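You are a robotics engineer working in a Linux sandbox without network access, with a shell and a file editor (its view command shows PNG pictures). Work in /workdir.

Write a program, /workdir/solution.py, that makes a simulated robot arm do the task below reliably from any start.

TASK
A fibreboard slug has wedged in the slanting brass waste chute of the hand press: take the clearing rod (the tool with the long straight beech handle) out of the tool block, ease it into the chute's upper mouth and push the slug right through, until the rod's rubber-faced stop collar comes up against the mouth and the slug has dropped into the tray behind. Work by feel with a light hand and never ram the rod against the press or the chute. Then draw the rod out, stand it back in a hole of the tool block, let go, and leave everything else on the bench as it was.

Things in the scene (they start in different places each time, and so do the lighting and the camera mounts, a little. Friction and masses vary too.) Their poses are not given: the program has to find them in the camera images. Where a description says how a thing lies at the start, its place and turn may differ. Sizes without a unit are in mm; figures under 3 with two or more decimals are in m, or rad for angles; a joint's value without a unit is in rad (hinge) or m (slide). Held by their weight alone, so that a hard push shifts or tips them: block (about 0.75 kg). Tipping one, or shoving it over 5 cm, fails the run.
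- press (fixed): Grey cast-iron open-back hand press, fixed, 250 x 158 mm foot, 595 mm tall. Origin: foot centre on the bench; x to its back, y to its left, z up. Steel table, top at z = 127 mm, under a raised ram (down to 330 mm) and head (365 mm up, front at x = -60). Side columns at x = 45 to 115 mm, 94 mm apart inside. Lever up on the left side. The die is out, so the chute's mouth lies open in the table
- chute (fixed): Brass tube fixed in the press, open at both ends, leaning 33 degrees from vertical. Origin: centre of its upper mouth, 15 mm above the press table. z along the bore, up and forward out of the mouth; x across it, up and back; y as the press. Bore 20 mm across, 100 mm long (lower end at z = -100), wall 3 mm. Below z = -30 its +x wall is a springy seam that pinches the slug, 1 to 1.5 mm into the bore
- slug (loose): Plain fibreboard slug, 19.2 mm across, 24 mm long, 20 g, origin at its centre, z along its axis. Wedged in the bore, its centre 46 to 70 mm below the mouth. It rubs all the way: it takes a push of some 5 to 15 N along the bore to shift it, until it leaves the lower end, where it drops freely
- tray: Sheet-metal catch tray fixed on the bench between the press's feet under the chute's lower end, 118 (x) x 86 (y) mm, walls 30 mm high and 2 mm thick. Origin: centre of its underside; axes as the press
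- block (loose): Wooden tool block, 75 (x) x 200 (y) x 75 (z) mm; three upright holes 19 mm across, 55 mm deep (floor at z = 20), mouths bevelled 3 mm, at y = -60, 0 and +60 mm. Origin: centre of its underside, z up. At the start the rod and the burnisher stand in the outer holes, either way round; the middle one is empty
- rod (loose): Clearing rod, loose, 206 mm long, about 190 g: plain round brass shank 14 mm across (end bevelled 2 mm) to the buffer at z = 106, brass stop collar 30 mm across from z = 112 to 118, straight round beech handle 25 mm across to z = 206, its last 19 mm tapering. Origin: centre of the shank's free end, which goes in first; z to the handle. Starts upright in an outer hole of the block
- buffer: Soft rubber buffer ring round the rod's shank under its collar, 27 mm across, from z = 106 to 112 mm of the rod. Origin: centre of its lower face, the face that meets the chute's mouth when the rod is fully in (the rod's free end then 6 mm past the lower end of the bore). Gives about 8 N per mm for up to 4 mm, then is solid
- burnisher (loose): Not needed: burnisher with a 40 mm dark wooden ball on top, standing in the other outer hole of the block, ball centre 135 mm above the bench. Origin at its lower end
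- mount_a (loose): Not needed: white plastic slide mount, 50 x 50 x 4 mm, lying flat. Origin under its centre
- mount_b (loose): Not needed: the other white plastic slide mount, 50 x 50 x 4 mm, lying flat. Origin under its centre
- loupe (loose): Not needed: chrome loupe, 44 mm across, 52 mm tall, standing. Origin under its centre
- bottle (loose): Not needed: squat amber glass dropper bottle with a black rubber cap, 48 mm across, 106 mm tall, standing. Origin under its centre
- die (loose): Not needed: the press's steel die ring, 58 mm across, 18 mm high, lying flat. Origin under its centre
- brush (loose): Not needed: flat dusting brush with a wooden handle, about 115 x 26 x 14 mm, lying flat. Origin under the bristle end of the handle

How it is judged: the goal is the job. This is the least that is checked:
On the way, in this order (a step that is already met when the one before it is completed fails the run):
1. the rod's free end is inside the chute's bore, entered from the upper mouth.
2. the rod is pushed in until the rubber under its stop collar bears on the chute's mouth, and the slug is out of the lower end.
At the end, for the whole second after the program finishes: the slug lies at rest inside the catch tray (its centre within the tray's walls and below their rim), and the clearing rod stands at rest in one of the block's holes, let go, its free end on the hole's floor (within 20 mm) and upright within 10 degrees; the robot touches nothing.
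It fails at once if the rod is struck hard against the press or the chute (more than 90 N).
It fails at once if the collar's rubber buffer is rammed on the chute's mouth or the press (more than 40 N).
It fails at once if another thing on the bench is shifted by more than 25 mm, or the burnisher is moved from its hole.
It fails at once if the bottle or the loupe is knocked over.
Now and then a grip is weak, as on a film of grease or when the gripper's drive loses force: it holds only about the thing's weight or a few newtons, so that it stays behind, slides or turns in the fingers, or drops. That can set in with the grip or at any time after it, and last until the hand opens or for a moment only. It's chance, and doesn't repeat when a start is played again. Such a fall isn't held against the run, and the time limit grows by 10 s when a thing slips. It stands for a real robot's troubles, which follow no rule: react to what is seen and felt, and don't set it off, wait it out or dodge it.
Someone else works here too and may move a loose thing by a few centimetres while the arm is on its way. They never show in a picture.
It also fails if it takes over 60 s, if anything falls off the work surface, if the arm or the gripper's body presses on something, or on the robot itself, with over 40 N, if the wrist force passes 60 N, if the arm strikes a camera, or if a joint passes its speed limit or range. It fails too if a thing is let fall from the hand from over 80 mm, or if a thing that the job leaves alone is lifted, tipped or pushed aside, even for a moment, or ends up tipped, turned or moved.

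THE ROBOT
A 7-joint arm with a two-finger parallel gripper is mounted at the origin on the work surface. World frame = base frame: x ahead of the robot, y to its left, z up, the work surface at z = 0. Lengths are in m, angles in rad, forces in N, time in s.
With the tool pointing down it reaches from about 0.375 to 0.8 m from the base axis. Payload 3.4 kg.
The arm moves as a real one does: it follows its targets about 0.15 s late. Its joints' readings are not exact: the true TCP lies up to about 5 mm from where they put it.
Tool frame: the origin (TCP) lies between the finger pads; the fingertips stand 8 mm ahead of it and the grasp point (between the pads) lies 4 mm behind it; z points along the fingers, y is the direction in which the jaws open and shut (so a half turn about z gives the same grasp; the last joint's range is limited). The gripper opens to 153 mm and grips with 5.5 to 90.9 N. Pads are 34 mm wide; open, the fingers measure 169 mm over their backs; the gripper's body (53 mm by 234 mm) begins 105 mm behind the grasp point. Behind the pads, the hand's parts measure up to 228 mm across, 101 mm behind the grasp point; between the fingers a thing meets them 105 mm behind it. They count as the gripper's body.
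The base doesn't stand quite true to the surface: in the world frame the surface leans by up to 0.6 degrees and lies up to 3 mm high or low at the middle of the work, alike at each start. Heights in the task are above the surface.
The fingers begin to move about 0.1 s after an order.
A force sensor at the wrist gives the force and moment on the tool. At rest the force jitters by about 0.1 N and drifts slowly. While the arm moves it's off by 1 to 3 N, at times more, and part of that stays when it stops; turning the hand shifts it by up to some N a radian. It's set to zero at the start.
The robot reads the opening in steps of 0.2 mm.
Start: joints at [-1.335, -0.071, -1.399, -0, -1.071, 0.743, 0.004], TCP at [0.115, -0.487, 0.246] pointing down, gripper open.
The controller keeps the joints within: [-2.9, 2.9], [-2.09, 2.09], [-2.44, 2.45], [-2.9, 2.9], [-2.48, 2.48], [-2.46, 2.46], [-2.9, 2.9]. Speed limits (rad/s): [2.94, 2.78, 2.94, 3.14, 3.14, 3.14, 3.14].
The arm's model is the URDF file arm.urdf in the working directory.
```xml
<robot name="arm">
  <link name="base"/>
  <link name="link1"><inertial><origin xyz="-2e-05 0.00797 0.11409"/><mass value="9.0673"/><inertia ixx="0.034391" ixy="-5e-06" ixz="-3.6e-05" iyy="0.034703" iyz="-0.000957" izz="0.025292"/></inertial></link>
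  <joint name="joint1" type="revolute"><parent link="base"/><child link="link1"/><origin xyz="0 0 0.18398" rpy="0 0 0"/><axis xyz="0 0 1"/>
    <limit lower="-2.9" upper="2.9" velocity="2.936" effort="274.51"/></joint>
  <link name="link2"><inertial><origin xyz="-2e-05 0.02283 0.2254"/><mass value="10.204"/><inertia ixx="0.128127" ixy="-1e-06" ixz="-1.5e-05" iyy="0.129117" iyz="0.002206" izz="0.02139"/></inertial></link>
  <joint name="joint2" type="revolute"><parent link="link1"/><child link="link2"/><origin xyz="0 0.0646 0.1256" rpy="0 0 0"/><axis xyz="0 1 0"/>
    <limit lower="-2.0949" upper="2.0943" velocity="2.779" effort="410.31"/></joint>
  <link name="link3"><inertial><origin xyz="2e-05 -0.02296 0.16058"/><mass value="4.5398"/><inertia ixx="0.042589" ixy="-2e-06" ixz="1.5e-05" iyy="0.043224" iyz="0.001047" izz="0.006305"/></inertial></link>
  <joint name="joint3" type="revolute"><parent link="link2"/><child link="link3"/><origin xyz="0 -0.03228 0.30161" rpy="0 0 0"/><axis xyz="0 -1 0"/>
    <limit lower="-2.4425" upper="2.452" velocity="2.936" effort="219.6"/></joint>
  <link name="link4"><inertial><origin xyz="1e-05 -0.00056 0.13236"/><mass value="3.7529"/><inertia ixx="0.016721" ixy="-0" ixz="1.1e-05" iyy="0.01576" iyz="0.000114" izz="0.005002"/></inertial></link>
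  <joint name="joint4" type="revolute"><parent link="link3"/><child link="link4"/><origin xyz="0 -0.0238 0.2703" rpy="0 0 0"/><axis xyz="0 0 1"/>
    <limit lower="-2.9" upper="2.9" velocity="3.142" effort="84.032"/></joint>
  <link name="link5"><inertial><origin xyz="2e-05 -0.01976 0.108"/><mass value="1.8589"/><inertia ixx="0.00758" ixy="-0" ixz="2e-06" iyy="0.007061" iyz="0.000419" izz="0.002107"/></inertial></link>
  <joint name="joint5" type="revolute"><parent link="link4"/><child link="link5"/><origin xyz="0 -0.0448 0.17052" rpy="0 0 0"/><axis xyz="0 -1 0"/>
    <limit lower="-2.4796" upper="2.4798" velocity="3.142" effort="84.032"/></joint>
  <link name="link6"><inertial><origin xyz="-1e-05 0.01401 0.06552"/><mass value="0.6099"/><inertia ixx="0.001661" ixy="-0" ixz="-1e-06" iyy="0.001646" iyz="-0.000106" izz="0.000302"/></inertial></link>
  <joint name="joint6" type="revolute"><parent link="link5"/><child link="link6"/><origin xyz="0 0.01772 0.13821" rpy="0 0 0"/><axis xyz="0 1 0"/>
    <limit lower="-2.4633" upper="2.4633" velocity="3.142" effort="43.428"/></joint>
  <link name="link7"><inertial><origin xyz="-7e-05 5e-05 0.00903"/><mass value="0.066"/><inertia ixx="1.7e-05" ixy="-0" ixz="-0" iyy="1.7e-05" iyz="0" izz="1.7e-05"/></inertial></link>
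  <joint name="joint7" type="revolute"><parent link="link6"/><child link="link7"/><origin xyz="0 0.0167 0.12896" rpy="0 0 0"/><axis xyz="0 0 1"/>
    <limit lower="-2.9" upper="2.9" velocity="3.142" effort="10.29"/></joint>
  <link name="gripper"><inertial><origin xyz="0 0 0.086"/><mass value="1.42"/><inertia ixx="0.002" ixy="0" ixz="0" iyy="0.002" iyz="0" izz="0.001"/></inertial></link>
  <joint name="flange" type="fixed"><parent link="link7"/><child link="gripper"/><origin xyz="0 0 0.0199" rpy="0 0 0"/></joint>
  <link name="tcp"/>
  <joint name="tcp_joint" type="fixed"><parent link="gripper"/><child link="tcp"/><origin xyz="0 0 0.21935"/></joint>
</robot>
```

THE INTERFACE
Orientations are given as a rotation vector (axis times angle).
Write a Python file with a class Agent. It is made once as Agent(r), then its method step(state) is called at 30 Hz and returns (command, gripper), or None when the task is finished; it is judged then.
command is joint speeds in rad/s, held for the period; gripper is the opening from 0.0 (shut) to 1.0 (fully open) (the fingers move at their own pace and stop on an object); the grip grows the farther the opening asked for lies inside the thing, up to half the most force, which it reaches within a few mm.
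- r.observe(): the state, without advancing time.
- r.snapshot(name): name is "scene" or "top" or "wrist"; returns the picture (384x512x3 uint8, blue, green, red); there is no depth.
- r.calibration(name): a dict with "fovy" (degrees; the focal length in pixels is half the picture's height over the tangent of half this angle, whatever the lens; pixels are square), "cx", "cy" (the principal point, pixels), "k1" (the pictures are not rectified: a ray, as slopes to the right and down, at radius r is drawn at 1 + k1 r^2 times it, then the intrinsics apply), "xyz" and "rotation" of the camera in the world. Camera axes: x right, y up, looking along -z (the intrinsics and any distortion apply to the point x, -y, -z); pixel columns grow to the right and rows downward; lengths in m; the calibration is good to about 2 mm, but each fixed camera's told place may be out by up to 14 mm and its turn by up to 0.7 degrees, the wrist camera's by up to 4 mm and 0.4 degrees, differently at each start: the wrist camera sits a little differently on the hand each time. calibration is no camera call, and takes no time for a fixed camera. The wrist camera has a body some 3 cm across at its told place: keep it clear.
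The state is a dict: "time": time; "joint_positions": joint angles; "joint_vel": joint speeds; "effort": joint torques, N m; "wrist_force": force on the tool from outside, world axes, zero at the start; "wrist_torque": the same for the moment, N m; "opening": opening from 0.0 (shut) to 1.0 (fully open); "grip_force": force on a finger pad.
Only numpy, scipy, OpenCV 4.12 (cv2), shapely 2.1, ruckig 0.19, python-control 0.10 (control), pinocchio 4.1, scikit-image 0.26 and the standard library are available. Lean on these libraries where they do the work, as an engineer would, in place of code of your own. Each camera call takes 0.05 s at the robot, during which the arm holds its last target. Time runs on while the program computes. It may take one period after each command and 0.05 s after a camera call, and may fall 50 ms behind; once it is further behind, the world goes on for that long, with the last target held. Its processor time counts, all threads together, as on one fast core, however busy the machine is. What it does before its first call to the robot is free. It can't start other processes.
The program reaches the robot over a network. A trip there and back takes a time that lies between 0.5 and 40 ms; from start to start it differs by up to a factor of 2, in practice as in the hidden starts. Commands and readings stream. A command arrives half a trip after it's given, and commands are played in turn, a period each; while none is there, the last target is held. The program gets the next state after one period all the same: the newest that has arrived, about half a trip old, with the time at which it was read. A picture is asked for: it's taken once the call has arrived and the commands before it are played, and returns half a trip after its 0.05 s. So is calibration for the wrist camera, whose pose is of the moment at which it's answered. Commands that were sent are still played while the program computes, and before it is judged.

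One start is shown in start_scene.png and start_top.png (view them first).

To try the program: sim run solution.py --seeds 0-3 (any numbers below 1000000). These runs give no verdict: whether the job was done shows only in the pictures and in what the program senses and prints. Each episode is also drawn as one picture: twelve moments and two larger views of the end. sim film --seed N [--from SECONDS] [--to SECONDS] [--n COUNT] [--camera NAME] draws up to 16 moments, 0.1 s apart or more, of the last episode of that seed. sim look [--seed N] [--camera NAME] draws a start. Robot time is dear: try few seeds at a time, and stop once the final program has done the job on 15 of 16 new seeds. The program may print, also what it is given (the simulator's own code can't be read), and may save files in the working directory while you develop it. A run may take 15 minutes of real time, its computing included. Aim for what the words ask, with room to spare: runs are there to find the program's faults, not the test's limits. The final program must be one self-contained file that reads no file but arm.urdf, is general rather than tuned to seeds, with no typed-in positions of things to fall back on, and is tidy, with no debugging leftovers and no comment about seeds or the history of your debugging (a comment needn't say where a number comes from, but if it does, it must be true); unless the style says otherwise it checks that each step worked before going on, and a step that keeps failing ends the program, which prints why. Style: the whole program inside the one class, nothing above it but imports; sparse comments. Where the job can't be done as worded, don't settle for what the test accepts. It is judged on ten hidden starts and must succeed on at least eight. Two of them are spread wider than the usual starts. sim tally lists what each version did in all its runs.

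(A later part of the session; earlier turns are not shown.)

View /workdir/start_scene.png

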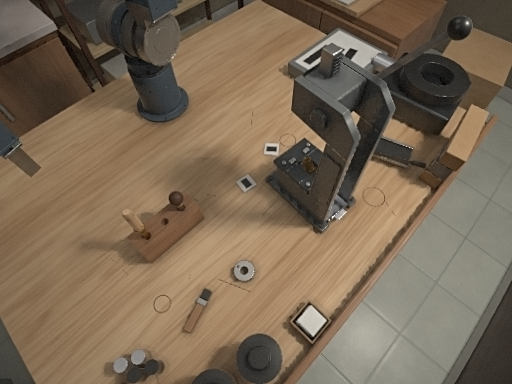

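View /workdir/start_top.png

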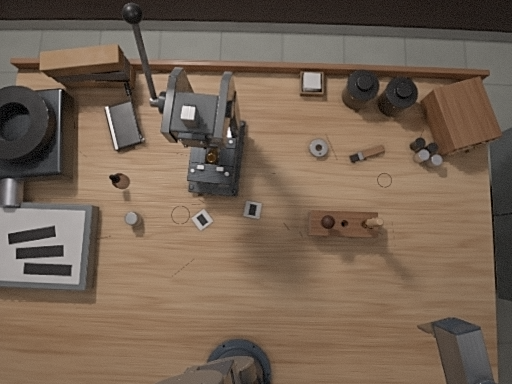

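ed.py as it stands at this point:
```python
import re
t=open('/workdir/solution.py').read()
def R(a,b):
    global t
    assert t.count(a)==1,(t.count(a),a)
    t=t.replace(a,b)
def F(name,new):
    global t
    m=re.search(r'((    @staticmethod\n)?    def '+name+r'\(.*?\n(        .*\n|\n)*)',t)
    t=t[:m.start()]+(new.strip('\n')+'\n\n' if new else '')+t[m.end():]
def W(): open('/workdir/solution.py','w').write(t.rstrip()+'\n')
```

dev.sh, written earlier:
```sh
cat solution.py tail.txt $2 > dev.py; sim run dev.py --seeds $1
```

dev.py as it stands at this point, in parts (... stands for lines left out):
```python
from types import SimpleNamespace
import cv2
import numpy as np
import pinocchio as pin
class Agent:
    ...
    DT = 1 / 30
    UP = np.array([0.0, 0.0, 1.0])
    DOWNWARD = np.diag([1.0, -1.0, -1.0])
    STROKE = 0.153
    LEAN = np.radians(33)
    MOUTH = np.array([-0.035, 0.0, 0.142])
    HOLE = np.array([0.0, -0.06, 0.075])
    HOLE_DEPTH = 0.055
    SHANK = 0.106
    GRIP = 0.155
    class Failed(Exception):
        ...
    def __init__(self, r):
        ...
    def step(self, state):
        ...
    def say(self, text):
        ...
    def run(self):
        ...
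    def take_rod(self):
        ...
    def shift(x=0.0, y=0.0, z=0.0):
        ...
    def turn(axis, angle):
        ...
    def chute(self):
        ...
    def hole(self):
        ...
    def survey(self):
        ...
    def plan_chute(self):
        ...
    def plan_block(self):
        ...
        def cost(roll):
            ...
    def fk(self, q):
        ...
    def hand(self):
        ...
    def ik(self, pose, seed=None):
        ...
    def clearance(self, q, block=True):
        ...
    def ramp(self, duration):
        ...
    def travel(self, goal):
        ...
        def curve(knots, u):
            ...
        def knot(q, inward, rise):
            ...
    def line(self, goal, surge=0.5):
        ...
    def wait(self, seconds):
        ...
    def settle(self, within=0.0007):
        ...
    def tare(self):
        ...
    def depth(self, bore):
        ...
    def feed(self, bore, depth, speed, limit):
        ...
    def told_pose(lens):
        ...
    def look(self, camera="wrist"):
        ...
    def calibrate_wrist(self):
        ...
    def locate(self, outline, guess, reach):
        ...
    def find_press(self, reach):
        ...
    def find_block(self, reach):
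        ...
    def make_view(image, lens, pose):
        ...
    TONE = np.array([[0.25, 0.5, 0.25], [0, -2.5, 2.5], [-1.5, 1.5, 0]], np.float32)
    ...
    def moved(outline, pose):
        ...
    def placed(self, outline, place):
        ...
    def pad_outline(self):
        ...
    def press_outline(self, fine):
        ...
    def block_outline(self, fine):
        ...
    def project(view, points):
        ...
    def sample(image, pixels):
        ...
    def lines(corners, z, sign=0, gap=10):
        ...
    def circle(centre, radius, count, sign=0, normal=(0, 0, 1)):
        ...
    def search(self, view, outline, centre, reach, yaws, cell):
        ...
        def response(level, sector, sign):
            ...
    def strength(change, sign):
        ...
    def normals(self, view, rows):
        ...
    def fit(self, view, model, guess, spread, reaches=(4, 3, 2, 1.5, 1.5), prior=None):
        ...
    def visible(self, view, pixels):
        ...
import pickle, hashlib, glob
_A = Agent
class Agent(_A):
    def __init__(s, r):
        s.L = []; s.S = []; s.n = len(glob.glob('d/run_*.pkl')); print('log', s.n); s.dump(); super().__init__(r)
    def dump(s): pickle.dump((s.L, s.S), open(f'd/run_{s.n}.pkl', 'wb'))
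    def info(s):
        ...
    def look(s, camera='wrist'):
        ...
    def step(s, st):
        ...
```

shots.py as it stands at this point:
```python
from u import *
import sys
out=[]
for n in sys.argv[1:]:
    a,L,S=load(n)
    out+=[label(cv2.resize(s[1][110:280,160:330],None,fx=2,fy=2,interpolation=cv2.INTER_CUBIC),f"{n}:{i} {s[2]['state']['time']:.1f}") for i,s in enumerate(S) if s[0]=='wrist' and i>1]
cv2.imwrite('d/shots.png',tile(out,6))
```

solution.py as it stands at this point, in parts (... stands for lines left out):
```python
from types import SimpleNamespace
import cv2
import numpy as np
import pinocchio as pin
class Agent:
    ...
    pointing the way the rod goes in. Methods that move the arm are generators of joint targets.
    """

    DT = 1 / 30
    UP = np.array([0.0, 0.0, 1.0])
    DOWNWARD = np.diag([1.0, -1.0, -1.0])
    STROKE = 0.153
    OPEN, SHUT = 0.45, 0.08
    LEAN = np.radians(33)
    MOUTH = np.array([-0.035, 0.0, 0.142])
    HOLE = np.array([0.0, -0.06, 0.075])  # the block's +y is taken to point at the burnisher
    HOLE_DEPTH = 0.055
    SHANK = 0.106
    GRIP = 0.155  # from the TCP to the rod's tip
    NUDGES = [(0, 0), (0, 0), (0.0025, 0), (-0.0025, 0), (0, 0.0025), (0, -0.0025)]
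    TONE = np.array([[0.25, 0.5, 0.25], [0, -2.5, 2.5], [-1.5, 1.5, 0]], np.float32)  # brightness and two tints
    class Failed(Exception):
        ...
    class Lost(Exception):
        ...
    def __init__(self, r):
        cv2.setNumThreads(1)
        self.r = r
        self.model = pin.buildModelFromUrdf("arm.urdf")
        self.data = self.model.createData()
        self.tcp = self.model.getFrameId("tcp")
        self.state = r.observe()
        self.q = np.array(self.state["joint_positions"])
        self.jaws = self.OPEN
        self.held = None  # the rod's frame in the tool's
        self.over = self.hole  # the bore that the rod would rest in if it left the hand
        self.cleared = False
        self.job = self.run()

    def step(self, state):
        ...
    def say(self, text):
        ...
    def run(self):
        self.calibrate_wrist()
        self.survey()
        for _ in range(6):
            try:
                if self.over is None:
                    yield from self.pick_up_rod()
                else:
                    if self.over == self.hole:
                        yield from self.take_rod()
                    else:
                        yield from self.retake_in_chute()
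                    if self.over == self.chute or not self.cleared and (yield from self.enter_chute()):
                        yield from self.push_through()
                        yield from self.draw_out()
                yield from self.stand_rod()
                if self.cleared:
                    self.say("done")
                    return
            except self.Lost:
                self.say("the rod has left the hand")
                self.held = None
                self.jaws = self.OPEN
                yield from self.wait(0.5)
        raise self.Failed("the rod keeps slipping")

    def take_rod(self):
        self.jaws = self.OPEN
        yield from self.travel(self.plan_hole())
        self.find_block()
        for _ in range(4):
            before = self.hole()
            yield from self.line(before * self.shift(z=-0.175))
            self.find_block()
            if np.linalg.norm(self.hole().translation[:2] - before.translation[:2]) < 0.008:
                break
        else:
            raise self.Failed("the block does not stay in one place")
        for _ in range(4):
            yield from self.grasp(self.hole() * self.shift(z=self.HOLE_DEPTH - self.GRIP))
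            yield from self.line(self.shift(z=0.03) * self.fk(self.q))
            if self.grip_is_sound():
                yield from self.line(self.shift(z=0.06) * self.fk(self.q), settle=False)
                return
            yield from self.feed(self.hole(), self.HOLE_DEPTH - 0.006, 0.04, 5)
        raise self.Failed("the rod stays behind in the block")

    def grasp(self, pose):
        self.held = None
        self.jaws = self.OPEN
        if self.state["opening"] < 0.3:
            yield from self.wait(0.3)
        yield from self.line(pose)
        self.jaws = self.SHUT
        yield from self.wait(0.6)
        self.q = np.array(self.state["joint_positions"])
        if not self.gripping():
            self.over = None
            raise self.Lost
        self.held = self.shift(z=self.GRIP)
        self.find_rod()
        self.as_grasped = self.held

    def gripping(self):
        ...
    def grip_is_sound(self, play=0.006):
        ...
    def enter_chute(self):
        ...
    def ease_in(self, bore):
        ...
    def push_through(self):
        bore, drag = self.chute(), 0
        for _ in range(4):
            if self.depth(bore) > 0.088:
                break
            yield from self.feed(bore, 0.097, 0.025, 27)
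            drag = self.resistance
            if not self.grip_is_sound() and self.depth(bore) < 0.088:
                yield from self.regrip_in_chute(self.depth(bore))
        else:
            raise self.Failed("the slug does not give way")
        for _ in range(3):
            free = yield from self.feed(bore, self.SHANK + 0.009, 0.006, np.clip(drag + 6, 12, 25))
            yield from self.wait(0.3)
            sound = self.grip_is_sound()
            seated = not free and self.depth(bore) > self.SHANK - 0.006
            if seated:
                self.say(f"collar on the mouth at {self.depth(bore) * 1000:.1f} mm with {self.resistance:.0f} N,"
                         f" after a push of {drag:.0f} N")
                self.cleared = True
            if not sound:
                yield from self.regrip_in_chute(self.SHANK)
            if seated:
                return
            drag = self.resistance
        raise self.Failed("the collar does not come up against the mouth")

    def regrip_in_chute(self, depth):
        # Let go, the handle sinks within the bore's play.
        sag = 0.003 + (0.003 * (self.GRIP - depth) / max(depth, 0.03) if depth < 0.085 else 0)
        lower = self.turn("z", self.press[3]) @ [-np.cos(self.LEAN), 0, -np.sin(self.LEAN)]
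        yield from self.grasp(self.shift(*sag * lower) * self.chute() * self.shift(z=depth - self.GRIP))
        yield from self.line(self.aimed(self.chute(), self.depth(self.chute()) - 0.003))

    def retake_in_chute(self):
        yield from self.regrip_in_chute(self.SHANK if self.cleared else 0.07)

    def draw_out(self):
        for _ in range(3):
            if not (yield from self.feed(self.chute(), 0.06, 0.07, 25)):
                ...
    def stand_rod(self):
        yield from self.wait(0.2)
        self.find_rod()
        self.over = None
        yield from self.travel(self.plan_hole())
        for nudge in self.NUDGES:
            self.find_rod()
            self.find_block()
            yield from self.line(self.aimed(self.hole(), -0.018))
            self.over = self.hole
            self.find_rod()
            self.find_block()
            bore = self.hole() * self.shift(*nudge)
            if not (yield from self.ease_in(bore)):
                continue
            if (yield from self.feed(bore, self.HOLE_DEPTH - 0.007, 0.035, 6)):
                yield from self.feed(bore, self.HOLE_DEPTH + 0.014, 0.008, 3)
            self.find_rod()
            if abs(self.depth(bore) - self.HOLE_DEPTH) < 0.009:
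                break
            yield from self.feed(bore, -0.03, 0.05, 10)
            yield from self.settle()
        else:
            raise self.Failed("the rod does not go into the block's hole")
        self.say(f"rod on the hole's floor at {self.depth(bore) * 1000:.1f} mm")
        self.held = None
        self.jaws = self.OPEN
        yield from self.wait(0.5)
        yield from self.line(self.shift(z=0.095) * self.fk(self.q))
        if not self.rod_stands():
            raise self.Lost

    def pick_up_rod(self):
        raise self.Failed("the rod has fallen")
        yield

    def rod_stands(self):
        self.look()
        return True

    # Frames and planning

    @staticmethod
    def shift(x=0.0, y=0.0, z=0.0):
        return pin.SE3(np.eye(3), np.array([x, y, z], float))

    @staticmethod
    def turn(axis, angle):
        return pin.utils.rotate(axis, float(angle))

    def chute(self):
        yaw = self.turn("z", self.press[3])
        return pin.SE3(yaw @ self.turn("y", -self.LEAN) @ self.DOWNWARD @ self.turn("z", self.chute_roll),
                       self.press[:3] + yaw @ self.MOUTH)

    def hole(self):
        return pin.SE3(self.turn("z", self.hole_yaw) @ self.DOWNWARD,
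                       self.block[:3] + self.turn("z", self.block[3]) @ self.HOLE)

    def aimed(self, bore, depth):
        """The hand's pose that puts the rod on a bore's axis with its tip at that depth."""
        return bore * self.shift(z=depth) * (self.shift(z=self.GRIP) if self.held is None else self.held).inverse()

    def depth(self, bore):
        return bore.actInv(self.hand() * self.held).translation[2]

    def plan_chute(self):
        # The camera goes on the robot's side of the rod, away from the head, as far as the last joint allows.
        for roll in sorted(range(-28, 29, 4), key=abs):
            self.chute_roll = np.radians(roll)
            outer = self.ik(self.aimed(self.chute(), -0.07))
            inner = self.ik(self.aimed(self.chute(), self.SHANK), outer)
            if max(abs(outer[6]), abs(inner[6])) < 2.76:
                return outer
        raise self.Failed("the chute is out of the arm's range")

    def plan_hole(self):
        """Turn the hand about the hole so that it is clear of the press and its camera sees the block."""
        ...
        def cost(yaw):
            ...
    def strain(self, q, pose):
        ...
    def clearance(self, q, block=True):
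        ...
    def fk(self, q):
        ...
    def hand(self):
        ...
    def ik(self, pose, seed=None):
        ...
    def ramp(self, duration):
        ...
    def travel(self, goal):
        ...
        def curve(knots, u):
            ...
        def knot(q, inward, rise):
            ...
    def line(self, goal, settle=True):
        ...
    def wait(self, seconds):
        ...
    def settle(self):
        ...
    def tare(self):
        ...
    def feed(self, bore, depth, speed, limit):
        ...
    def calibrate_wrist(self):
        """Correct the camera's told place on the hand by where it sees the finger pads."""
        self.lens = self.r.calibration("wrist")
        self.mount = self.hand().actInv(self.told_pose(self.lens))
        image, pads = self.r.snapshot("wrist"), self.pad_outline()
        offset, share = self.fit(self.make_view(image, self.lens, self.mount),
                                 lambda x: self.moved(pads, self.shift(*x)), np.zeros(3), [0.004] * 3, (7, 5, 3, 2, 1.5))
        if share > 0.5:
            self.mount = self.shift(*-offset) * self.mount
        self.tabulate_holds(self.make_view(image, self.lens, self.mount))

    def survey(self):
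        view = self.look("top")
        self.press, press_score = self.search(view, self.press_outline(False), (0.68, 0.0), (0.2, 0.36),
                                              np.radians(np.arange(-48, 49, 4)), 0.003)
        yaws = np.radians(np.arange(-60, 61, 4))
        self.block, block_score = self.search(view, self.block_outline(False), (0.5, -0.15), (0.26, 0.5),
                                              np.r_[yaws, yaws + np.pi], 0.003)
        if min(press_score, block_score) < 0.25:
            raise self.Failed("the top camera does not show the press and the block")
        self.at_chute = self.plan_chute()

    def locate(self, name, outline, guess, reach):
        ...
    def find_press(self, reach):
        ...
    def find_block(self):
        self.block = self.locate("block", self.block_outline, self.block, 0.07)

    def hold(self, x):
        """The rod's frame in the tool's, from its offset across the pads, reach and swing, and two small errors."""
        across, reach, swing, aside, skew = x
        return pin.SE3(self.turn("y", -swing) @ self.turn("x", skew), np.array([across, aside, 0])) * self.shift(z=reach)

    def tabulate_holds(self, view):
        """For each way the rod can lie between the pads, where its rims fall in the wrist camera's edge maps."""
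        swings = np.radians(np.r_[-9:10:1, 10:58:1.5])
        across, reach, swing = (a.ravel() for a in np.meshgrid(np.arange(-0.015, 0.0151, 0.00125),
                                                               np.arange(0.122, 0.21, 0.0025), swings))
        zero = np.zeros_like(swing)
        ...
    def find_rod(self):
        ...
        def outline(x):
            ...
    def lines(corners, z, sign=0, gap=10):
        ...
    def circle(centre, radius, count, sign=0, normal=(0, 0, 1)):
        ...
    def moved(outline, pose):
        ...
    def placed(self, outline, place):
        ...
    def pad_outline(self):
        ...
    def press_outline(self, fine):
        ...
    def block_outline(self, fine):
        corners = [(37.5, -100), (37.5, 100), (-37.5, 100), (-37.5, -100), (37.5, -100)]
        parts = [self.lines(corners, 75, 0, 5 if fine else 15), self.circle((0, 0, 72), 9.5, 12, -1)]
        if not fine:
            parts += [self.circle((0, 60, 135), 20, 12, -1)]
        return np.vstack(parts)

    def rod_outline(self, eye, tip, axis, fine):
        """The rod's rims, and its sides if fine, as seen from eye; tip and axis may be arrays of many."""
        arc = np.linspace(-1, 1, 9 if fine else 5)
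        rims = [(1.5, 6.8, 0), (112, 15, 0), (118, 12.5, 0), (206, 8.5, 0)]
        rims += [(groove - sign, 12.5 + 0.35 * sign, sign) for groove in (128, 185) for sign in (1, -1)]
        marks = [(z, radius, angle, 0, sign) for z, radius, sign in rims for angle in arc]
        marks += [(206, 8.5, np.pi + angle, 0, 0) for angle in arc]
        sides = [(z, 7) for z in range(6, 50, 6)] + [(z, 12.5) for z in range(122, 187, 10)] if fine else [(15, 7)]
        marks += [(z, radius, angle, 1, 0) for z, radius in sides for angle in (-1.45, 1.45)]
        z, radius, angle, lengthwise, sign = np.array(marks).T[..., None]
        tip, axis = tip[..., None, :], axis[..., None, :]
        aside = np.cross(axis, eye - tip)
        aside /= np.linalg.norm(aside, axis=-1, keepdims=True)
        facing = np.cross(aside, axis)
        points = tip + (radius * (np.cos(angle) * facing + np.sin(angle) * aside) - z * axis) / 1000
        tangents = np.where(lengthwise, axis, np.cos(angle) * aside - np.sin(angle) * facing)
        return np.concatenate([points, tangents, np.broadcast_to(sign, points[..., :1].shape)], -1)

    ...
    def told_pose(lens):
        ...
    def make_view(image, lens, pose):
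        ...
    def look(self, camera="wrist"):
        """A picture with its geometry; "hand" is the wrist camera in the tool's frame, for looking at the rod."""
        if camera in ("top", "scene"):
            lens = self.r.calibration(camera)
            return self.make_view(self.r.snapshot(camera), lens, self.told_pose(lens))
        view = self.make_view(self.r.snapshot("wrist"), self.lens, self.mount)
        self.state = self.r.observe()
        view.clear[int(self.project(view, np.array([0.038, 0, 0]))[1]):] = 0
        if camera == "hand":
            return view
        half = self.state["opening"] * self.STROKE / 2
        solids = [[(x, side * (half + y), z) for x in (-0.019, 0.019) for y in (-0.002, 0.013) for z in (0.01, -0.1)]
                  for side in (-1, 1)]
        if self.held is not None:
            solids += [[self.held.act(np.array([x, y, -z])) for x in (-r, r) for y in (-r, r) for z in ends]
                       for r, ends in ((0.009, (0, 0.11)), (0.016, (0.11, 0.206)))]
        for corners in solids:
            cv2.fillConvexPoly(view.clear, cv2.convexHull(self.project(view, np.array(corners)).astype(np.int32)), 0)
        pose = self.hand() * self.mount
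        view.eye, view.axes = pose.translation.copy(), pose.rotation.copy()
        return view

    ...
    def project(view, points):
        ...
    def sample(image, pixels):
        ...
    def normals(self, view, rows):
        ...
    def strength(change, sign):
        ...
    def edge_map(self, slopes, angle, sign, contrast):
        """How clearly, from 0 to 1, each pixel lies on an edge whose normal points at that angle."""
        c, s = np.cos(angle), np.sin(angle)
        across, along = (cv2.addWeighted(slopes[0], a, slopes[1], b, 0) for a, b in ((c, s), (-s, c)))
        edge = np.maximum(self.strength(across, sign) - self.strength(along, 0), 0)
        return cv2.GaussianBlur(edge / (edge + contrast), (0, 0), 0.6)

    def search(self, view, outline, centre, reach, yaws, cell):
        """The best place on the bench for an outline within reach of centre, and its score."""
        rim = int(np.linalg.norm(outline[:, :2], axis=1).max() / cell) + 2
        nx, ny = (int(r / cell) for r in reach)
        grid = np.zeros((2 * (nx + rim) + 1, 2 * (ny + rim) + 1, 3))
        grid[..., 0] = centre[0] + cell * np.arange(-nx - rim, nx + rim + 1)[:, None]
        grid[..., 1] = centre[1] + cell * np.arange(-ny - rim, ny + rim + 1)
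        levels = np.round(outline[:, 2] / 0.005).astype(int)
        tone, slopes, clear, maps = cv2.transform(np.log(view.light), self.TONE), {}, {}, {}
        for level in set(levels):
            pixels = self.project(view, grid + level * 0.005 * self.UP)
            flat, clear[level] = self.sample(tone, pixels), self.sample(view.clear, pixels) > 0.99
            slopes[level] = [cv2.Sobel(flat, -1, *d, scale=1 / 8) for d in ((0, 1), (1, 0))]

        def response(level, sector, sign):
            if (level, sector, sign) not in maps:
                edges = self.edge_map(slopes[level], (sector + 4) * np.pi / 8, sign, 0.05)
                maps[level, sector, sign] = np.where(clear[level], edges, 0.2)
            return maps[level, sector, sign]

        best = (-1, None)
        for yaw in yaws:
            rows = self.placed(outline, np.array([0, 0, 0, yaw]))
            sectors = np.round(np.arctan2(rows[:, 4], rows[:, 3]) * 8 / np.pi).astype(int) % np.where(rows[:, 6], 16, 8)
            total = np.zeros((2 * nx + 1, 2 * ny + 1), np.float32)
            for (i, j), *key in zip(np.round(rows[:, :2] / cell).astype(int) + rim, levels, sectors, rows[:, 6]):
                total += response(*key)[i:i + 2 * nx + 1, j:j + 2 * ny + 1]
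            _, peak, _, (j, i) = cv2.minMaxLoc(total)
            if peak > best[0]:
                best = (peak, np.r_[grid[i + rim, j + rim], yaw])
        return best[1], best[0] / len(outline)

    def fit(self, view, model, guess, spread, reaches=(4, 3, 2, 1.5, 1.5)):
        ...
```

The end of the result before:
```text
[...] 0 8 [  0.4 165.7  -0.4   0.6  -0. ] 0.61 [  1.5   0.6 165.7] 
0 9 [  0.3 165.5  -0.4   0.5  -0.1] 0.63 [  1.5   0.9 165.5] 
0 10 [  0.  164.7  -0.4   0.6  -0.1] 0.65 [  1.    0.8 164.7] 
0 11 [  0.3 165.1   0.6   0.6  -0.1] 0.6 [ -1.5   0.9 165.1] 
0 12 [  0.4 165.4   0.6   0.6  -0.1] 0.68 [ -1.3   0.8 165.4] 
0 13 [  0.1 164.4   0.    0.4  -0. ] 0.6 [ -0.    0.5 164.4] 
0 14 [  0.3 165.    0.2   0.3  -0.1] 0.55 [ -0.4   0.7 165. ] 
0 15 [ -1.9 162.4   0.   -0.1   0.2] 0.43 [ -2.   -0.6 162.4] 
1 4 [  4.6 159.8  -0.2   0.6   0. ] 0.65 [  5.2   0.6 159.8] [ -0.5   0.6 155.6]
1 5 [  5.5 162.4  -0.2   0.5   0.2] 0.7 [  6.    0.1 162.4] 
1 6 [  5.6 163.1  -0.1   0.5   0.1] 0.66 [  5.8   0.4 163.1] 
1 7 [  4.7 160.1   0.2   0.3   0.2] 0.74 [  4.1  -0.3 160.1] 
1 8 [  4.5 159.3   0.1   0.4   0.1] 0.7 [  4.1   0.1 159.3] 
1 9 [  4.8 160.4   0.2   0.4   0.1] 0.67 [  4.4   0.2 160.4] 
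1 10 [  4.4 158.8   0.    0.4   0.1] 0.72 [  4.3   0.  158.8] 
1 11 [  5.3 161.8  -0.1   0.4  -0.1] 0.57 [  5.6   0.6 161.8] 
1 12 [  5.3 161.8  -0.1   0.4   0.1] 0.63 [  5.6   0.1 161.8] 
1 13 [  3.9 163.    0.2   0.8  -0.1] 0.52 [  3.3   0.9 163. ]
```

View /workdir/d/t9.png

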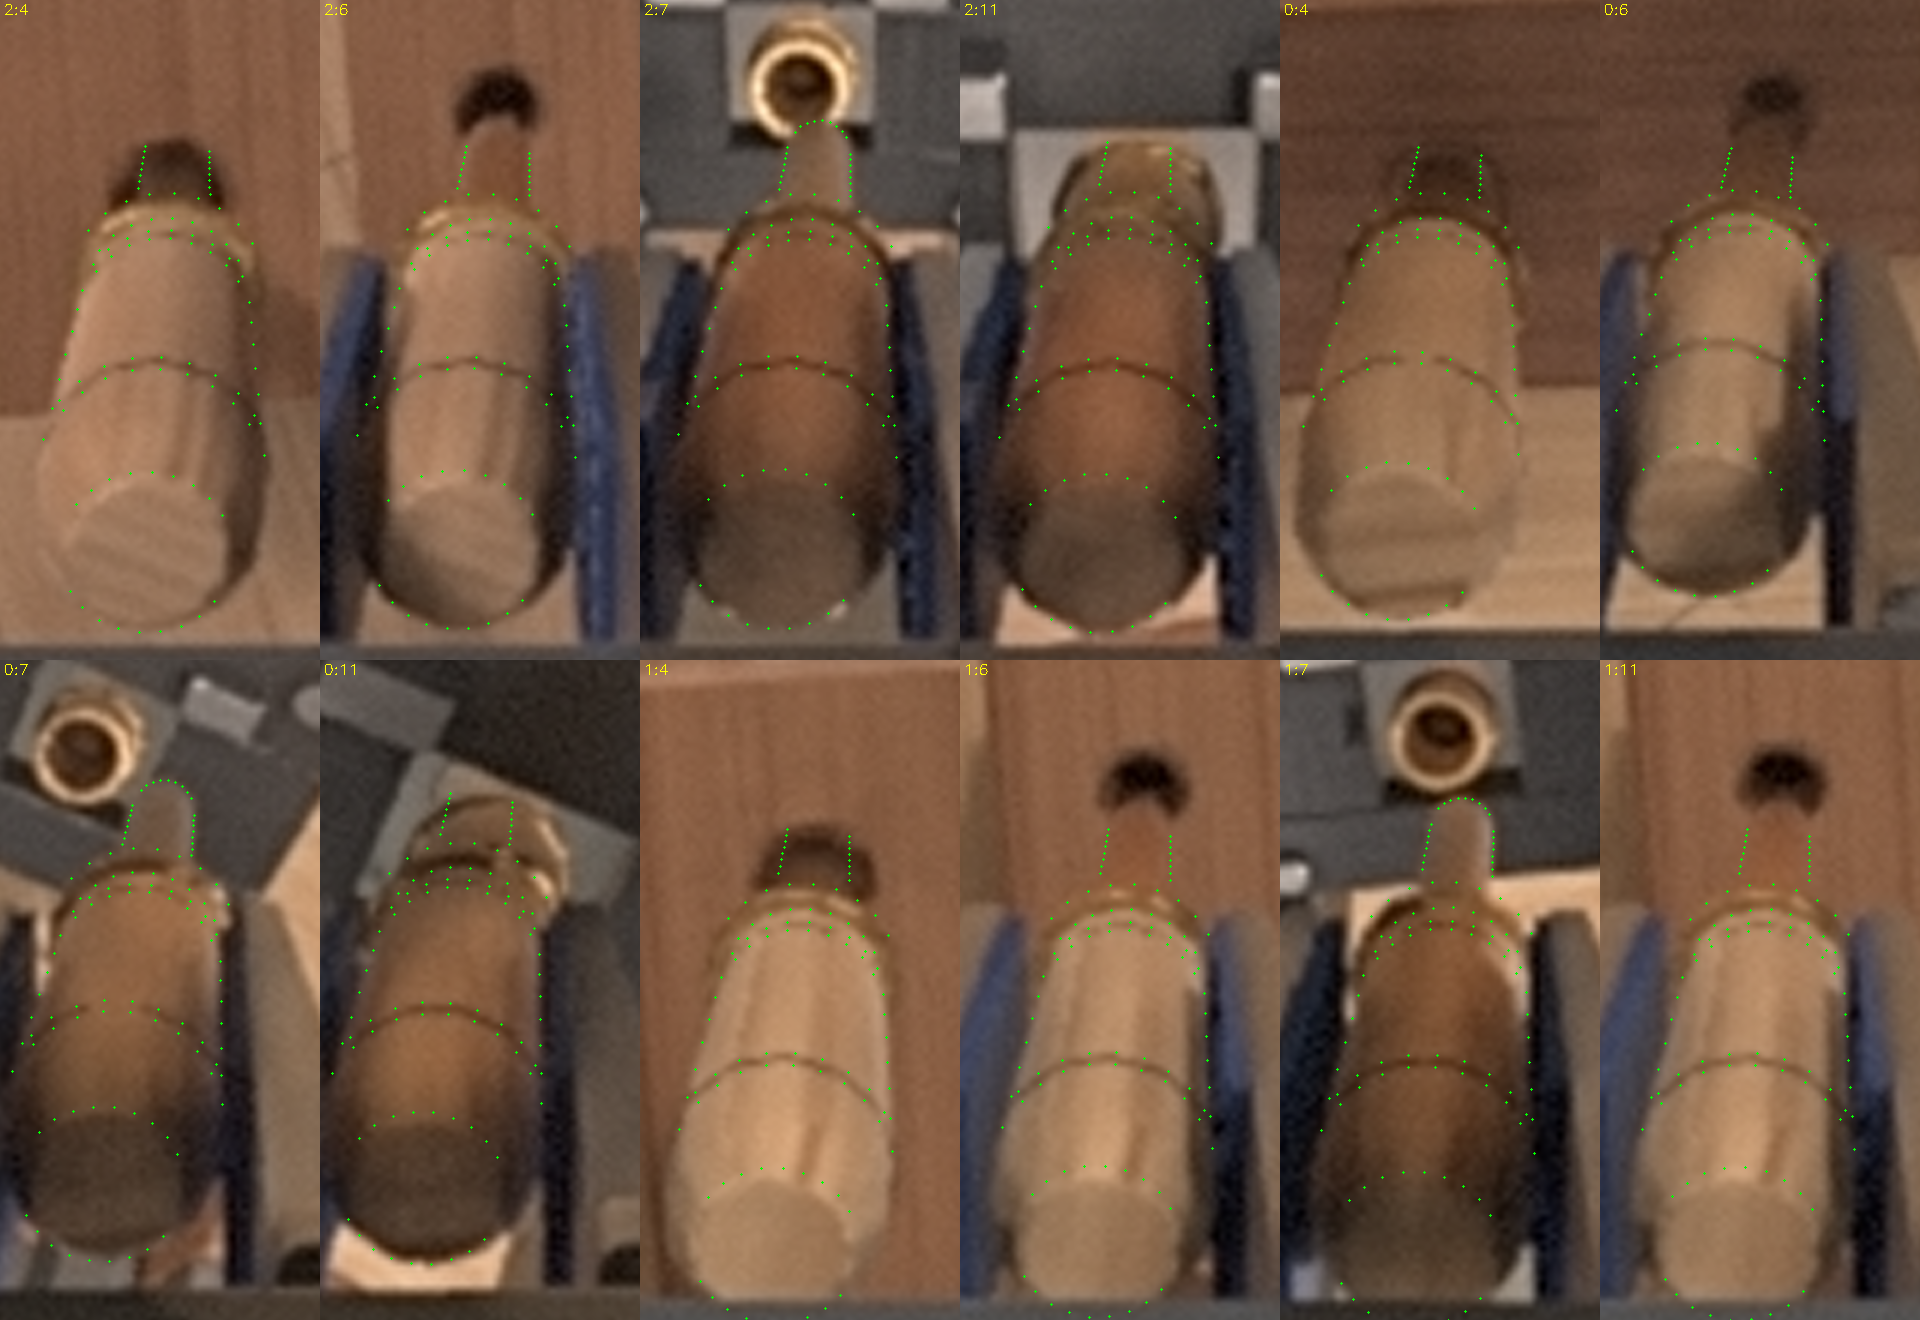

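```bash
cd /workdir; python - <<'E'
from ed import *
R("(112, 15, 0), (118, 12.5, 0), (206, 8.5, 0)","(115, 14.8, 0), (118, 12.5, 0), (206, 7.8, 0)")
R("(206, 8.5, np.pi","(206, 7.8, np.pi")
F('tabulate_holds','')
R("        self.tabulate_holds(self.make_view(image, self.lens, self.mount))\n","")
R('''        image, pads = self.r.snapshot("wrist"), self.pad_outline()
        offset, share = self.fit(self.make_view(image, self.lens, self.mount),
                                 lambda x: self.moved(pads, self.shift(*x)), np.zeros(3), [0.004] * 3, (7, 5, 3, 2, 1.5))''','''        pads = self.pad_outline()
        offset, share = self.fit(self.look("hand"), lambda x: self.moved(pads, self.shift(*x)),
                                 np.zeros(3), [0.004] * 3, (7, 5, 3, 2, 1.5))''')
F('find_rod','''
    @staticmethod
    def changes(across, slide, swing):
        """Every combination of these changes of a hold, given in mm, mm and degrees."""
        grid = np.meshgrid(across, slide, swing, 0, 0)
        return np.stack(grid, -1).reshape(-1, 5) * [0.001, 0.001, np.pi / 180, 0, 0]

    def find_rod(self, changes=None):
        """Measure how the rod lies in the fingers, favouring the way it lay before."""
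        if changes is None:
            changes = self.changes(0, np.arange(-60, 61, 1.5), (-1, 0, 1))
            if self.over is None or self.depth(self.over()) < 0.02:
                changes = np.vstack([self.changes(0, np.arange(-60, 61, 2), np.arange(-9, 10)),
                                     self.changes(np.arange(-12, 13, 2), np.arange(-30, 55, 3), np.r_[-50:-9:2, 10:51:2])])
        holds = self.lie + changes
        holds = holds[(holds[:, 1] > 0.12) & (holds[:, 1] < 0.212) & (abs(holds[:, 0]) < 0.02) & (abs(holds[:, 2]) < 1.3)]
        view = self.look("hand")
        # A bore's mouth looks much like the rod's tip.
        for bore, radius, depth in ((self.chute(), 15, 30), (self.hole(), 11, 0)):
            rims = np.vstack([self.circle((0, 0, z), radius, 12) for z in (0, depth)])
            self.hide(view, self.moved(rims, self.hand().actInv(bore))[:, :3])
        axis = np.c_[-np.sin(holds[:, 2]), np.zeros(len(holds)), np.cos(holds[:, 2])]
        tip = holds[:, :1] * [1, 0, 0] + holds[:, 1:2] * axis
        change = abs(holds - self.lie)
        doubt = 0.04 * np.tanh(change[:, 1] / 0.008) + 0.07 * np.tanh(change[:, 2] / 0.07) + 2 * change[:, 0]
        guess = holds[(self.rate(view, self.rod_outline(view.eye, tip, axis, False)) - doubt).argmax()]

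        def outline(x):
            rod = self.hold(x)
            return self.rod_outline(view.eye, rod.translation, rod.rotation[:, 2], True)

        self.lie, share = self.fit(view, outline, guess * [1, 1, 1, 0, 0], [0.001, 0.003, 0.008, 0.001, 0.004],
                                   (2, 1.5, 1.5))
        self.held = self.hold(self.lie)
''')
R('''            cv2.fillConvexPoly(view.clear, cv2.convexHull(self.project(view, np.array(corners)).astype(np.int32)), 0)
''','''            self.hide(view, np.array(corners))
''')
R('''    @staticmethod
    def project(''','''    def hide(self, view, corners):
        pixels = self.project(view, corners)
        if abs(pixels).max() < 2000:
            cv2.fillConvexPoly(view.clear, cv2.convexHull(np.round(pixels).astype(np.int32)), 0)

    @staticmethod
    def project(''')
R('''    def search(''','''    def rate(self, view, outlines):
        """How well each of many outlines lies on the picture's edges."""
        pixels, normal = self.normals(view, outlines)
        column, row = np.moveaxis(np.clip(np.round(pixels), 0, np.subtract(view.clear.shape[::-1], 1)).astype(int), -1, 0)
        window = np.s_[:row.max() + 1, column.min():column.max() + 1]
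        tone = cv2.transform(np.log(view.light[window]), self.TONE)
        slopes = [cv2.Sobel(tone, -1, *d, scale=1 / 8) for d in ((1, 0), (0, 1))]
        maps = [self.edge_map(slopes, k * np.pi / 8, 1, 0.03) for k in range(16)]
        maps = np.where(view.clear[window], maps + [maps[k] + maps[k + 8] for k in range(8)], 0.2)
        sector, sign = np.round(np.arctan2(normal[..., 1], normal[..., 0]) * 8 / np.pi).astype(int), outlines[..., 6]
        layer = np.where(sign == 0, 16 + sector % 8, (sector + 8 * (sign < 0)) % 16)
        return maps[layer, row, column - column.min()].mean(-1)

    def search(''')
F('grasp','''
    def grasp(self, rod, lie=(0, GRIP, 0, 0, 0), doubt=6):
        """Take hold of the rod, which is expected at that frame, give or take doubt mm along its length."""
        self.held = None
        if self.jaws == self.SHUT:
            self.jaws = self.AJAR
            yield from self.wait(0.3)
        yield from self.line(rod * self.hold(lie).inverse())
        self.jaws = self.SHUT
        yield from self.wait(0.6)
        self.q = np.array(self.state["joint_positions"])
        if not self.gripping():
            self.over = None
            raise self.Lost
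        self.lie = np.array(lie, float)
        changes = self.changes(np.arange(-16, 17), np.arange(-doubt, doubt + 1, 2), (-2, -1, 0, 1, 2))
        changes[:, 2] += changes[:, 0] / self.GRIP  # it leans about its tip
        self.find_rod(changes)
        self.as_grasped = self.held
''')
R("OPEN, SHUT = 0.45, 0.08","OPEN, AJAR, SHUT = 0.45, 0.3, 0.08")
R("self.hole() * self.shift(z=self.HOLE_DEPTH - self.GRIP))","self.hole() * self.shift(z=self.HOLE_DEPTH))")
F('regrip_in_chute','''
    def regrip_in_chute(self, depth, doubt=8):
        # Let go, the rod sinks within the bore's play, and tips over the lip if less than half of it is in.
        tilt = 0.004 / max(depth, 0.03) if depth < 0.085 else 0
        unroll = pin.SE3(self.turn("z", -self.chute_roll), np.zeros(3))
        sunk = unroll * pin.SE3(self.turn("y", tilt), np.array([-0.003, 0, 0])) * unroll.inverse()
        yield from self.grasp(self.chute() * sunk * self.shift(z=depth), doubt=doubt)
        yield from self.line(self.aimed(self.chute(), self.depth(self.chute()) - 0.003))
''')
F('retake_in_chute','')
R("yield from self.retake_in_chute()","yield from self.regrip_in_chute(self.SHANK if self.cleared else 0.06, 46)")
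R('''                self.jaws = self.OPEN
                yield from self.wait(0.5)
        raise''','''                self.jaws = self.AJAR
                yield from self.wait(0.5)
        raise''')
F('pick_up_rod','''
    def pick_up_rod(self):
        yield from self.line(self.fk(self.q) * self.shift(z=-0.09), settle=False)
        yield from self.travel(np.r_[self.home[:6], self.q[6]])
        place = self.find_fallen_rod()

        def rod():
            along = self.turn("z", place[3]) @ self.turn("y", np.radians(86)) @ self.DOWNWARD
            return pin.SE3(along @ self.turn("z", np.pi * (swing > 0)),
                           place[:3] + self.turn("z", place[3]) @ [-0.11, 0, 0.007])

        # The hand leans towards the handle's end, so that it can stand the rod up.
        options = []
        for swing in np.radians((45, 55, 65, -45, -55, -65)):
            lie = (0.005 * np.sign(swing) / np.cos(swing), 0.15, swing, 0, 0)
            down = rod() * self.hold(lie).inverse()
            above = self.shift(z=0.09) * down
            q = self.ik(above)
            low = self.ik(down, q)
            gap = min(self.clearance(q, block=False), self.clearance(low, block=False))
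            cost = self.strain(q, above) + self.strain(low, down) + 2000 * max(0, 0.01 - gap) + abs(swing - 0.3)
            options.append((cost, swing, lie, q))
        cost, swing, lie, q = min(options, key=lambda option: option[0])
        if cost > 40:
            raise self.Failed("the rod has fallen where the hand cannot reach it")
        yield from self.travel(q)
        place = self.locate("fallen rod", self.fallen_outline, place, 0.04)
        yield from self.line(self.shift(z=0.035) * rod() * self.hold(lie).inverse(), settle=False)
        yield from self.grasp(rod(), lie)
        yield from self.line(self.shift(z=0.18) * self.fk(self.q), settle=False)

    def find_fallen_rod(self):
        for camera, before in self.first_views.items():
            view = self.look(camera)
            view.light = view.light / before.light
            place, score = self.search(view, self.fallen_outline(False), (0.48, -0.1), (0.3, 0.5),
                                       np.radians(np.arange(0, 360, 4)), 0.003)
            if score > 0.3:
                return place
        raise self.Failed("the rod is not to be seen on the bench")
''')
F('rod_stands','''
    def rod_stands(self):
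        view, foot = self.look(), self.hole().act(self.HOLE_DEPTH * self.UP)
        lean = np.linspace(-0.11, 0.11, 23)
        axis = np.stack(np.meshgrid(lean, lean, -1.0), -1).reshape(-1, 3)
        return self.rate(view, self.rod_outline(view.eye, foot, axis, True)).max() > 0.25
''')
R('''    def rod_outline(''','''    def fallen_outline(self, fine):
        gap = 4 if fine else 9
        parts = [self.lines([(-108, y), (-6, y)], 10, 0, gap) for y in (-7, 7)]
        parts += [self.lines([(10, y), (84, y)], 18, 0, gap) for y in (-12.5, 12.5)]
        parts += [self.lines([(x, -y), (x, y)], z, 0, gap / 2) for x, y, z in ((-110, 6, 10), (-3, 13, 18), (96, 8, 18))]
        return np.vstack(parts)

    def rod_outline(''')
R('''        view = self.look("top")
''','''        self.first_views = {camera: self.look(camera) for camera in ("top", "scene")}
        view = self.first_views["top"]
''')
R('''        self.q = np.array(self.state["joint_positions"])
        self.jaws = self.OPEN''','''        self.q = self.home = np.array(self.state["joint_positions"])
        self.jaws = self.OPEN''')
W()
E
cat > tail.txt <<'E'


import pickle
_A = Agent
class _R:
    def __init__(s, r): s.r = r
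    def observe(s): return s.r.observe()
    def calibration(s, c): s.k = s.r.calibration(c); return s.k
    def snapshot(s, c): s.im = s.r.snapshot(c); return s.im
class Agent(_A):
    def __init__(s, r):
        s.L = []; s.S = []; s.n = '%05d' % (r.calibration('top')['cx'] * 1e5 % 1e5); print('log', s.n); s.weak = False; super().__init__(_R(r))
    def dump(s): pickle.dump((s.L, s.S), open(f'd/run_{s.n}.pkl', 'wb'))
    def info(s):
        d = {k: (v.homogeneous if isinstance(v, pin.SE3) else v) for k in 'state q held lie press block zero mount lens chute_roll hole_yaw jaws'.split() for v in [getattr(s, k, None)]}
        d['overn'] = s.over and s.over.__name__; return d
    def look(s, camera='wrist'):
        v = super().look(camera); s.S.append((camera, s.r.im, s.info(), s.r.k)); return v
    def fit(s, *a):
        x, sh = super().fit(*a)
        if VERB: s.say(f"   {len(s.S)-1} {(x * {3: 1e3, 4: [1e3, 1e3, 1e3, 57.3], 5: [1e3, 1e3, 57.3, 1e3, 57.3]}[len(x)]).round(1).tolist()} {sh:.2f} r{getattr(s,'rt',0):.2f}")
        return x, sh
    def rate(s, *a):
        x = super().rate(*a); s.rt = x.max(); return x
    def search(s, *a):
        x = super().search(*a); s.rt = x[1]
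        if a[-1] > .0025: print('   search', x[0].round(3), round(x[1], 2))
        return x
    def rod_stands(s):
        x = super().rod_stands(); print('   stands', round(s.rt, 2)); return x
    def step(s, st):
        w = s.held is not None and st['grip_force'] < 40
        if w != s.weak: print(f"   WEAK {w} {st['time']:.1f} {st['grip_force']:.1f}"); s.weak = w
        try: o = super().step(st)
        except Exception: s.dump(); raise
        s.L.append(s.info())
        if o is None or len(s.L) % 150 == 0: s.dump()
        return o
VERB = True
E
sed -i "s/s\[0\]=='wrist' and i>1/s[0] in ('wrist','hand') and i>2/" shots.py
sh dev.sh 2-5
```

```text
seed 2: ran (21.17 s, 0.55 s of it while the program computed)
  peaks (forces smoothed over 0.04 s; joint_speed as a share of its limit): {'wrist_N': 25.27, 'joint_speed': 0.75}
  printed:
    log 11565
      0.1 s     0 [2.1, -0.8, -1.5] 0.90 r0.00
       search [ 0.623 -0.09   0.    -0.279] 0.56
       search [ 0.422 -0.342  0.     3.281] 0.54
      1.9 s     3 [409.0, -346.6, -0.2, 186.0] 0.67 r0.51
      3.0 s     4 [409.9, -347.0, 2.3, 185.9] 0.62 r0.54
      4.8 s     5 [0.1, 155.6, -0.1, -0.0, 0.0] 0.63 r0.36
      5.8 s     6 [0.4, 157.9, 0.8, -0.2, 0.0] 0.53 r0.39
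      9.0 s     7 [615.2, -93.0, 0.6, -14.1] 0.96 r0.68
      9.1 s     8 [0.6, 156.8, -0.3, 0.1, -0.0] 0.76 r0.47
     10.5 s     9 [0.7, 156.7, -0.3, -0.1, -0.0] 0.65 r0.45
     10.7 s     10 [615.4, -93.3, -0.2, -14.2] 0.94 r0.64
     16.9 s     11 [0.4, 154.2, -1.2, 0.1, -0.0] 0.59 r0.35
     18.2 s     12 [0.3, 153.2, -1.1, -0.0, -0.0] 0.65 r0.36
     19.0 s     13 [0.2, 152.8, -1.0, 0.1, 0.0] 0.62 r0.35
     19.9 s     14 [0.2, 152.8, -1.1, 0.2, 0.0] 0.63 r0.34
     19.9 s  stopped: the collar does not come up against the mouth
seed 3: ran (48.27 s, 2.76 s of it while the program computed)
  peaks (forces smoothed over 0.04 s; joint_speed as a share of its limit): {'wrist_N': 15.84, 'joint_speed': 0.74}
  printed:
    log 11565
      0.1 s     0 [-0.5, 0.1, -4.0] 0.95 r0.00
       search [0.611 0.009 0.    0.   ] 0.48
       search [ 0.455 -0.219  0.     0.349] 0.6
      2.9 s     3 [452.0, -212.9, -1.0, 20.8] 0.76 r0.59
      3.9 s     4 [452.1, -212.7, -0.9, 20.8] 0.81 r0.60
      5.8 s     5 [-2.9, 152.9, -0.1, 0.0, 0.0] 0.57 r0.36
      6.8 s     6 [-2.8, 153.3, -0.2, 0.2, 0.0] 0.57 r0.37
      9.7 s     7 [614.1, 17.2, -0.1, 2.7] 0.74 r0.59
      9.8 s     8 [-2.7, 153.0, -0.3, 0.2, -0.0] 0.72 r0.47
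     11.2 s     9 [-2.5, 153.6, -0.5, 0.2, 0.0] 0.69 r0.49
     11.5 s     10 [614.1, 17.5, -0.2, 2.5] 0.81 r0.60
     17.7 s     11 [-2.8, 153.6, 0.4, 0.2, 0.0] 0.52 r0.35
     19.3 s     12 [-2.7, 153.6, 0.3, 0.1, -0.0] 0.55 r0.37
     19.3 s  collar on the mouth at 102.7 mm with 15 N, after a push of 9 N
     20.2 s     13 [-3.0, 154.9, 1.4, 0.1, -0.1] 0.69 r0.38
     21.7 s     14 [-3.1, 155.0, 1.5, 0.1, -0.0] 0.63 r0.48
     23.9 s     15 [-3.2, 155.3, 1.5, 0.3, -0.1] 0.56 r0.44
     24.2 s     16 [452.1, -213.2, -0.1, 20.8] 0.82 r0.57
     25.2 s     17 [0.1, 155.2, -20.0, -0.4, 0.0] 0.48 r0.46
     25.5 s     18 [452.3, -212.9, -0.2, 20.8] 0.85 r0.57
     29.3 s     19 [-4.0, 154.8, 2.1, -0.0, 0.0] 0.57 r0.41
     30.6 s     20 [-3.8, 154.6, 2.0, 0.1, -0.1] 0.58 r0.43
     30.9 s     21 [451.6, -212.2, -0.4, 20.8] 0.67 r0.41
     32.6 s     22 [-2.0, 154.4, -20.0, -0.2, -0.0] 0.39 r0.45
     32.8 s     23 [452.3, -212.9, -0.3, 20.8] 0.86 r0.57
     36.5 s     24 [-2.2, 154.5, -20.1, -0.5, -0.0] 0.50 r0.40
     38.2 s     25 [-2.5, 153.5, -20.0, -0.2, 0.1] 0.50 r0.39
     38.4 s     26 [451.4, -211.7, -1.2, 20.9] 0.67 r0.45
     39.4 s     27 [-2.2, 153.8, -0.2, 0.3, 0.0] 0.58 r0.38
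     39.6 s     28 [451.5, -211.9, -0.9, 20.9] 0.70 r0.45
     45.1 s     29 [-1.9, 155.3, -0.4, 0.2, -0.0] 0.56 r0.36
     45.1 s  rod on the hole's floor at 54.5 mm
       stands 0.44
     47.0 s  done
seed 4: ran (34.72 s, 1.4 s of it while the program computed)
  peaks (forces smoothed over 0.04 s; joint_speed as a share of its limit): {'wrist_N': 15.23, 'joint_speed': 0.68}
  printed:
    log 11565
      0.1 s     0 [-1.0, -0.1, 0.6] 0.88 r0.00
       search [ 0.626  0.126  0.    -0.279] 0.52
       search [ 0.461 -0.249  0.     3.002] 0.54
      2.2 s     3 [471.0, -255.9, -0.9, 175.0] 0.67 r0.60
      3.2 s     4 [471.4, -255.9, -0.6, 175.1] 0.69 r0.59
      5.0 s     5 [-0.9, 156.1, -0.3, 0.3, 0.0] 0.64 r0.32
      6.0 s     6 [-0.8, 156.1, -0.3, 0.4, -0.0] 0.62 r0.38
      9.6 s     7 [643.6, 126.1, 0.7, -14.4] 0.94 r0.58
      9.6 s     8 [-0.7, 158.1, 0.7, 0.6, -0.1] 0.62 r0.40
     11.0 s     9 [-0.6, 158.3, 0.7, 0.5, -0.0] 0.61 r0.41
     11.3 s     10 [643.5, 126.3, 0.7, -14.3] 0.93 r0.61
     17.4 s     11 [-0.6, 158.7, 0.8, 0.5, -0.0] 0.53 r0.28
     19.4 s     12 [-0.6, 155.3, 0.7, 0.5, -0.0] 0.46 r0.32
     19.4 s  collar on the mouth at 102.1 mm with 15 N, after a push of 9 N
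     20.3 s     13 [-0.5, 156.2, 0.8, 0.4, -0.0] 0.58 r0.32
     21.8 s     14 [-0.5, 156.8, 0.8, 0.5, -0.0] 0.64 r0.41
     24.6 s     15 [-0.1, 157.8, 0.9, 0.4, -0.1] 0.63 r0.40
     24.9 s     16 [470.6, -256.0, -0.5, 174.9] 0.69 r0.61
     25.9 s     17 [0.1, 159.7, 1.0, 0.5, -0.0] 0.60 r0.39
     26.2 s     18 [471.0, -256.2, -0.1, 175.5] 0.70 r0.59
     31.5 s     19 [0.2, 159.7, 1.0, 0.3, 0.0] 0.62 r0.35
     31.5 s  rod on the hole's floor at 59.4 mm
       stands 0.4
     33.4 s  done
seed 5: ran (34.39 s, 1.27 s of it while the program computed)
  peaks (forces smoothed over 0.04 s; joint_speed as a share of its limit): {'wrist_N': 13.96, 'joint_speed': 0.74}
  printed:
    log 11565
      0.1 s     0 [-3.8, -0.9, -0.8] 0.88 r0.00
       search [ 0.686  0.081  0.    -0.14 ] 0.56
       search [ 0.419 -0.198  0.     0.279] 0.65
      2.8 s     3 [422.3, -203.9, -0.6, 15.7] 0.90 r0.67
      3.8 s     4 [422.5, -203.6, -0.7, 15.6] 0.89 r0.66
      5.6 s     5 [-1.1, 157.5, -0.4, 0.2, 0.0] 0.56 r0.36
      6.6 s     6 [-0.9, 159.4, 0.7, 0.4, -0.0] 0.57 r0.40
     10.3 s     7 [694.2, 81.6, 0.6, -7.6] 0.96 r0.64
     10.4 s     8 [-0.7, 158.6, 0.3, 0.2, 0.0] 0.70 r0.44
     11.8 s     9 [-0.8, 158.4, 0.3, 0.2, 0.0] 0.61 r0.42
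     12.1 s     10 [693.6, 81.8, 0.7, -7.7] 0.95 r0.63
     18.3 s     11 [-1.3, 157.4, 0.5, 0.2, -0.0] 0.54 r0.30
     20.2 s     12 [-1.3, 155.5, 0.4, 0.2, -0.0] 0.46 r0.30
     20.2 s  collar on the mouth at 102.4 mm with 13 N, after a push of 7 N
     21.1 s     13 [-1.4, 155.7, 0.4, 0.2, -0.0] 0.54 r0.30
     22.6 s     14 [-1.6, 155.4, 0.5, 0.0, 0.0] 0.61 r0.43
     24.7 s     15 [-1.1, 157.4, 0.3, 0.1, -0.0] 0.58 r0.43
     24.9 s     16 [422.7, -204.3, 0.4, 15.6] 0.93 r0.63
     25.9 s     17 [-1.0, 157.5, 0.2, 0.0, -0.0] 0.58 r0.41
     26.1 s     18 [422.7, -203.8, -0.2, 15.6] 0.92 r0.62
     31.2 s     19 [-1.1, 157.0, 0.1, 0.0, -0.0] 0.48 r0.36
     31.2 s  rod on the hole's floor at 56.7 mm
       stands 0.44
     33.1 s  done
seed 2 drawn, picture: /workdir/pics/film_12_2.png
seed 3 drawn, picture: /workdir/pics/film_12_3.png
seed 4 drawn, picture: /workdir/pics/film_12_4.png
seed 5 drawn, picture: /workdir/pics/film_12_5.png
4 run
```

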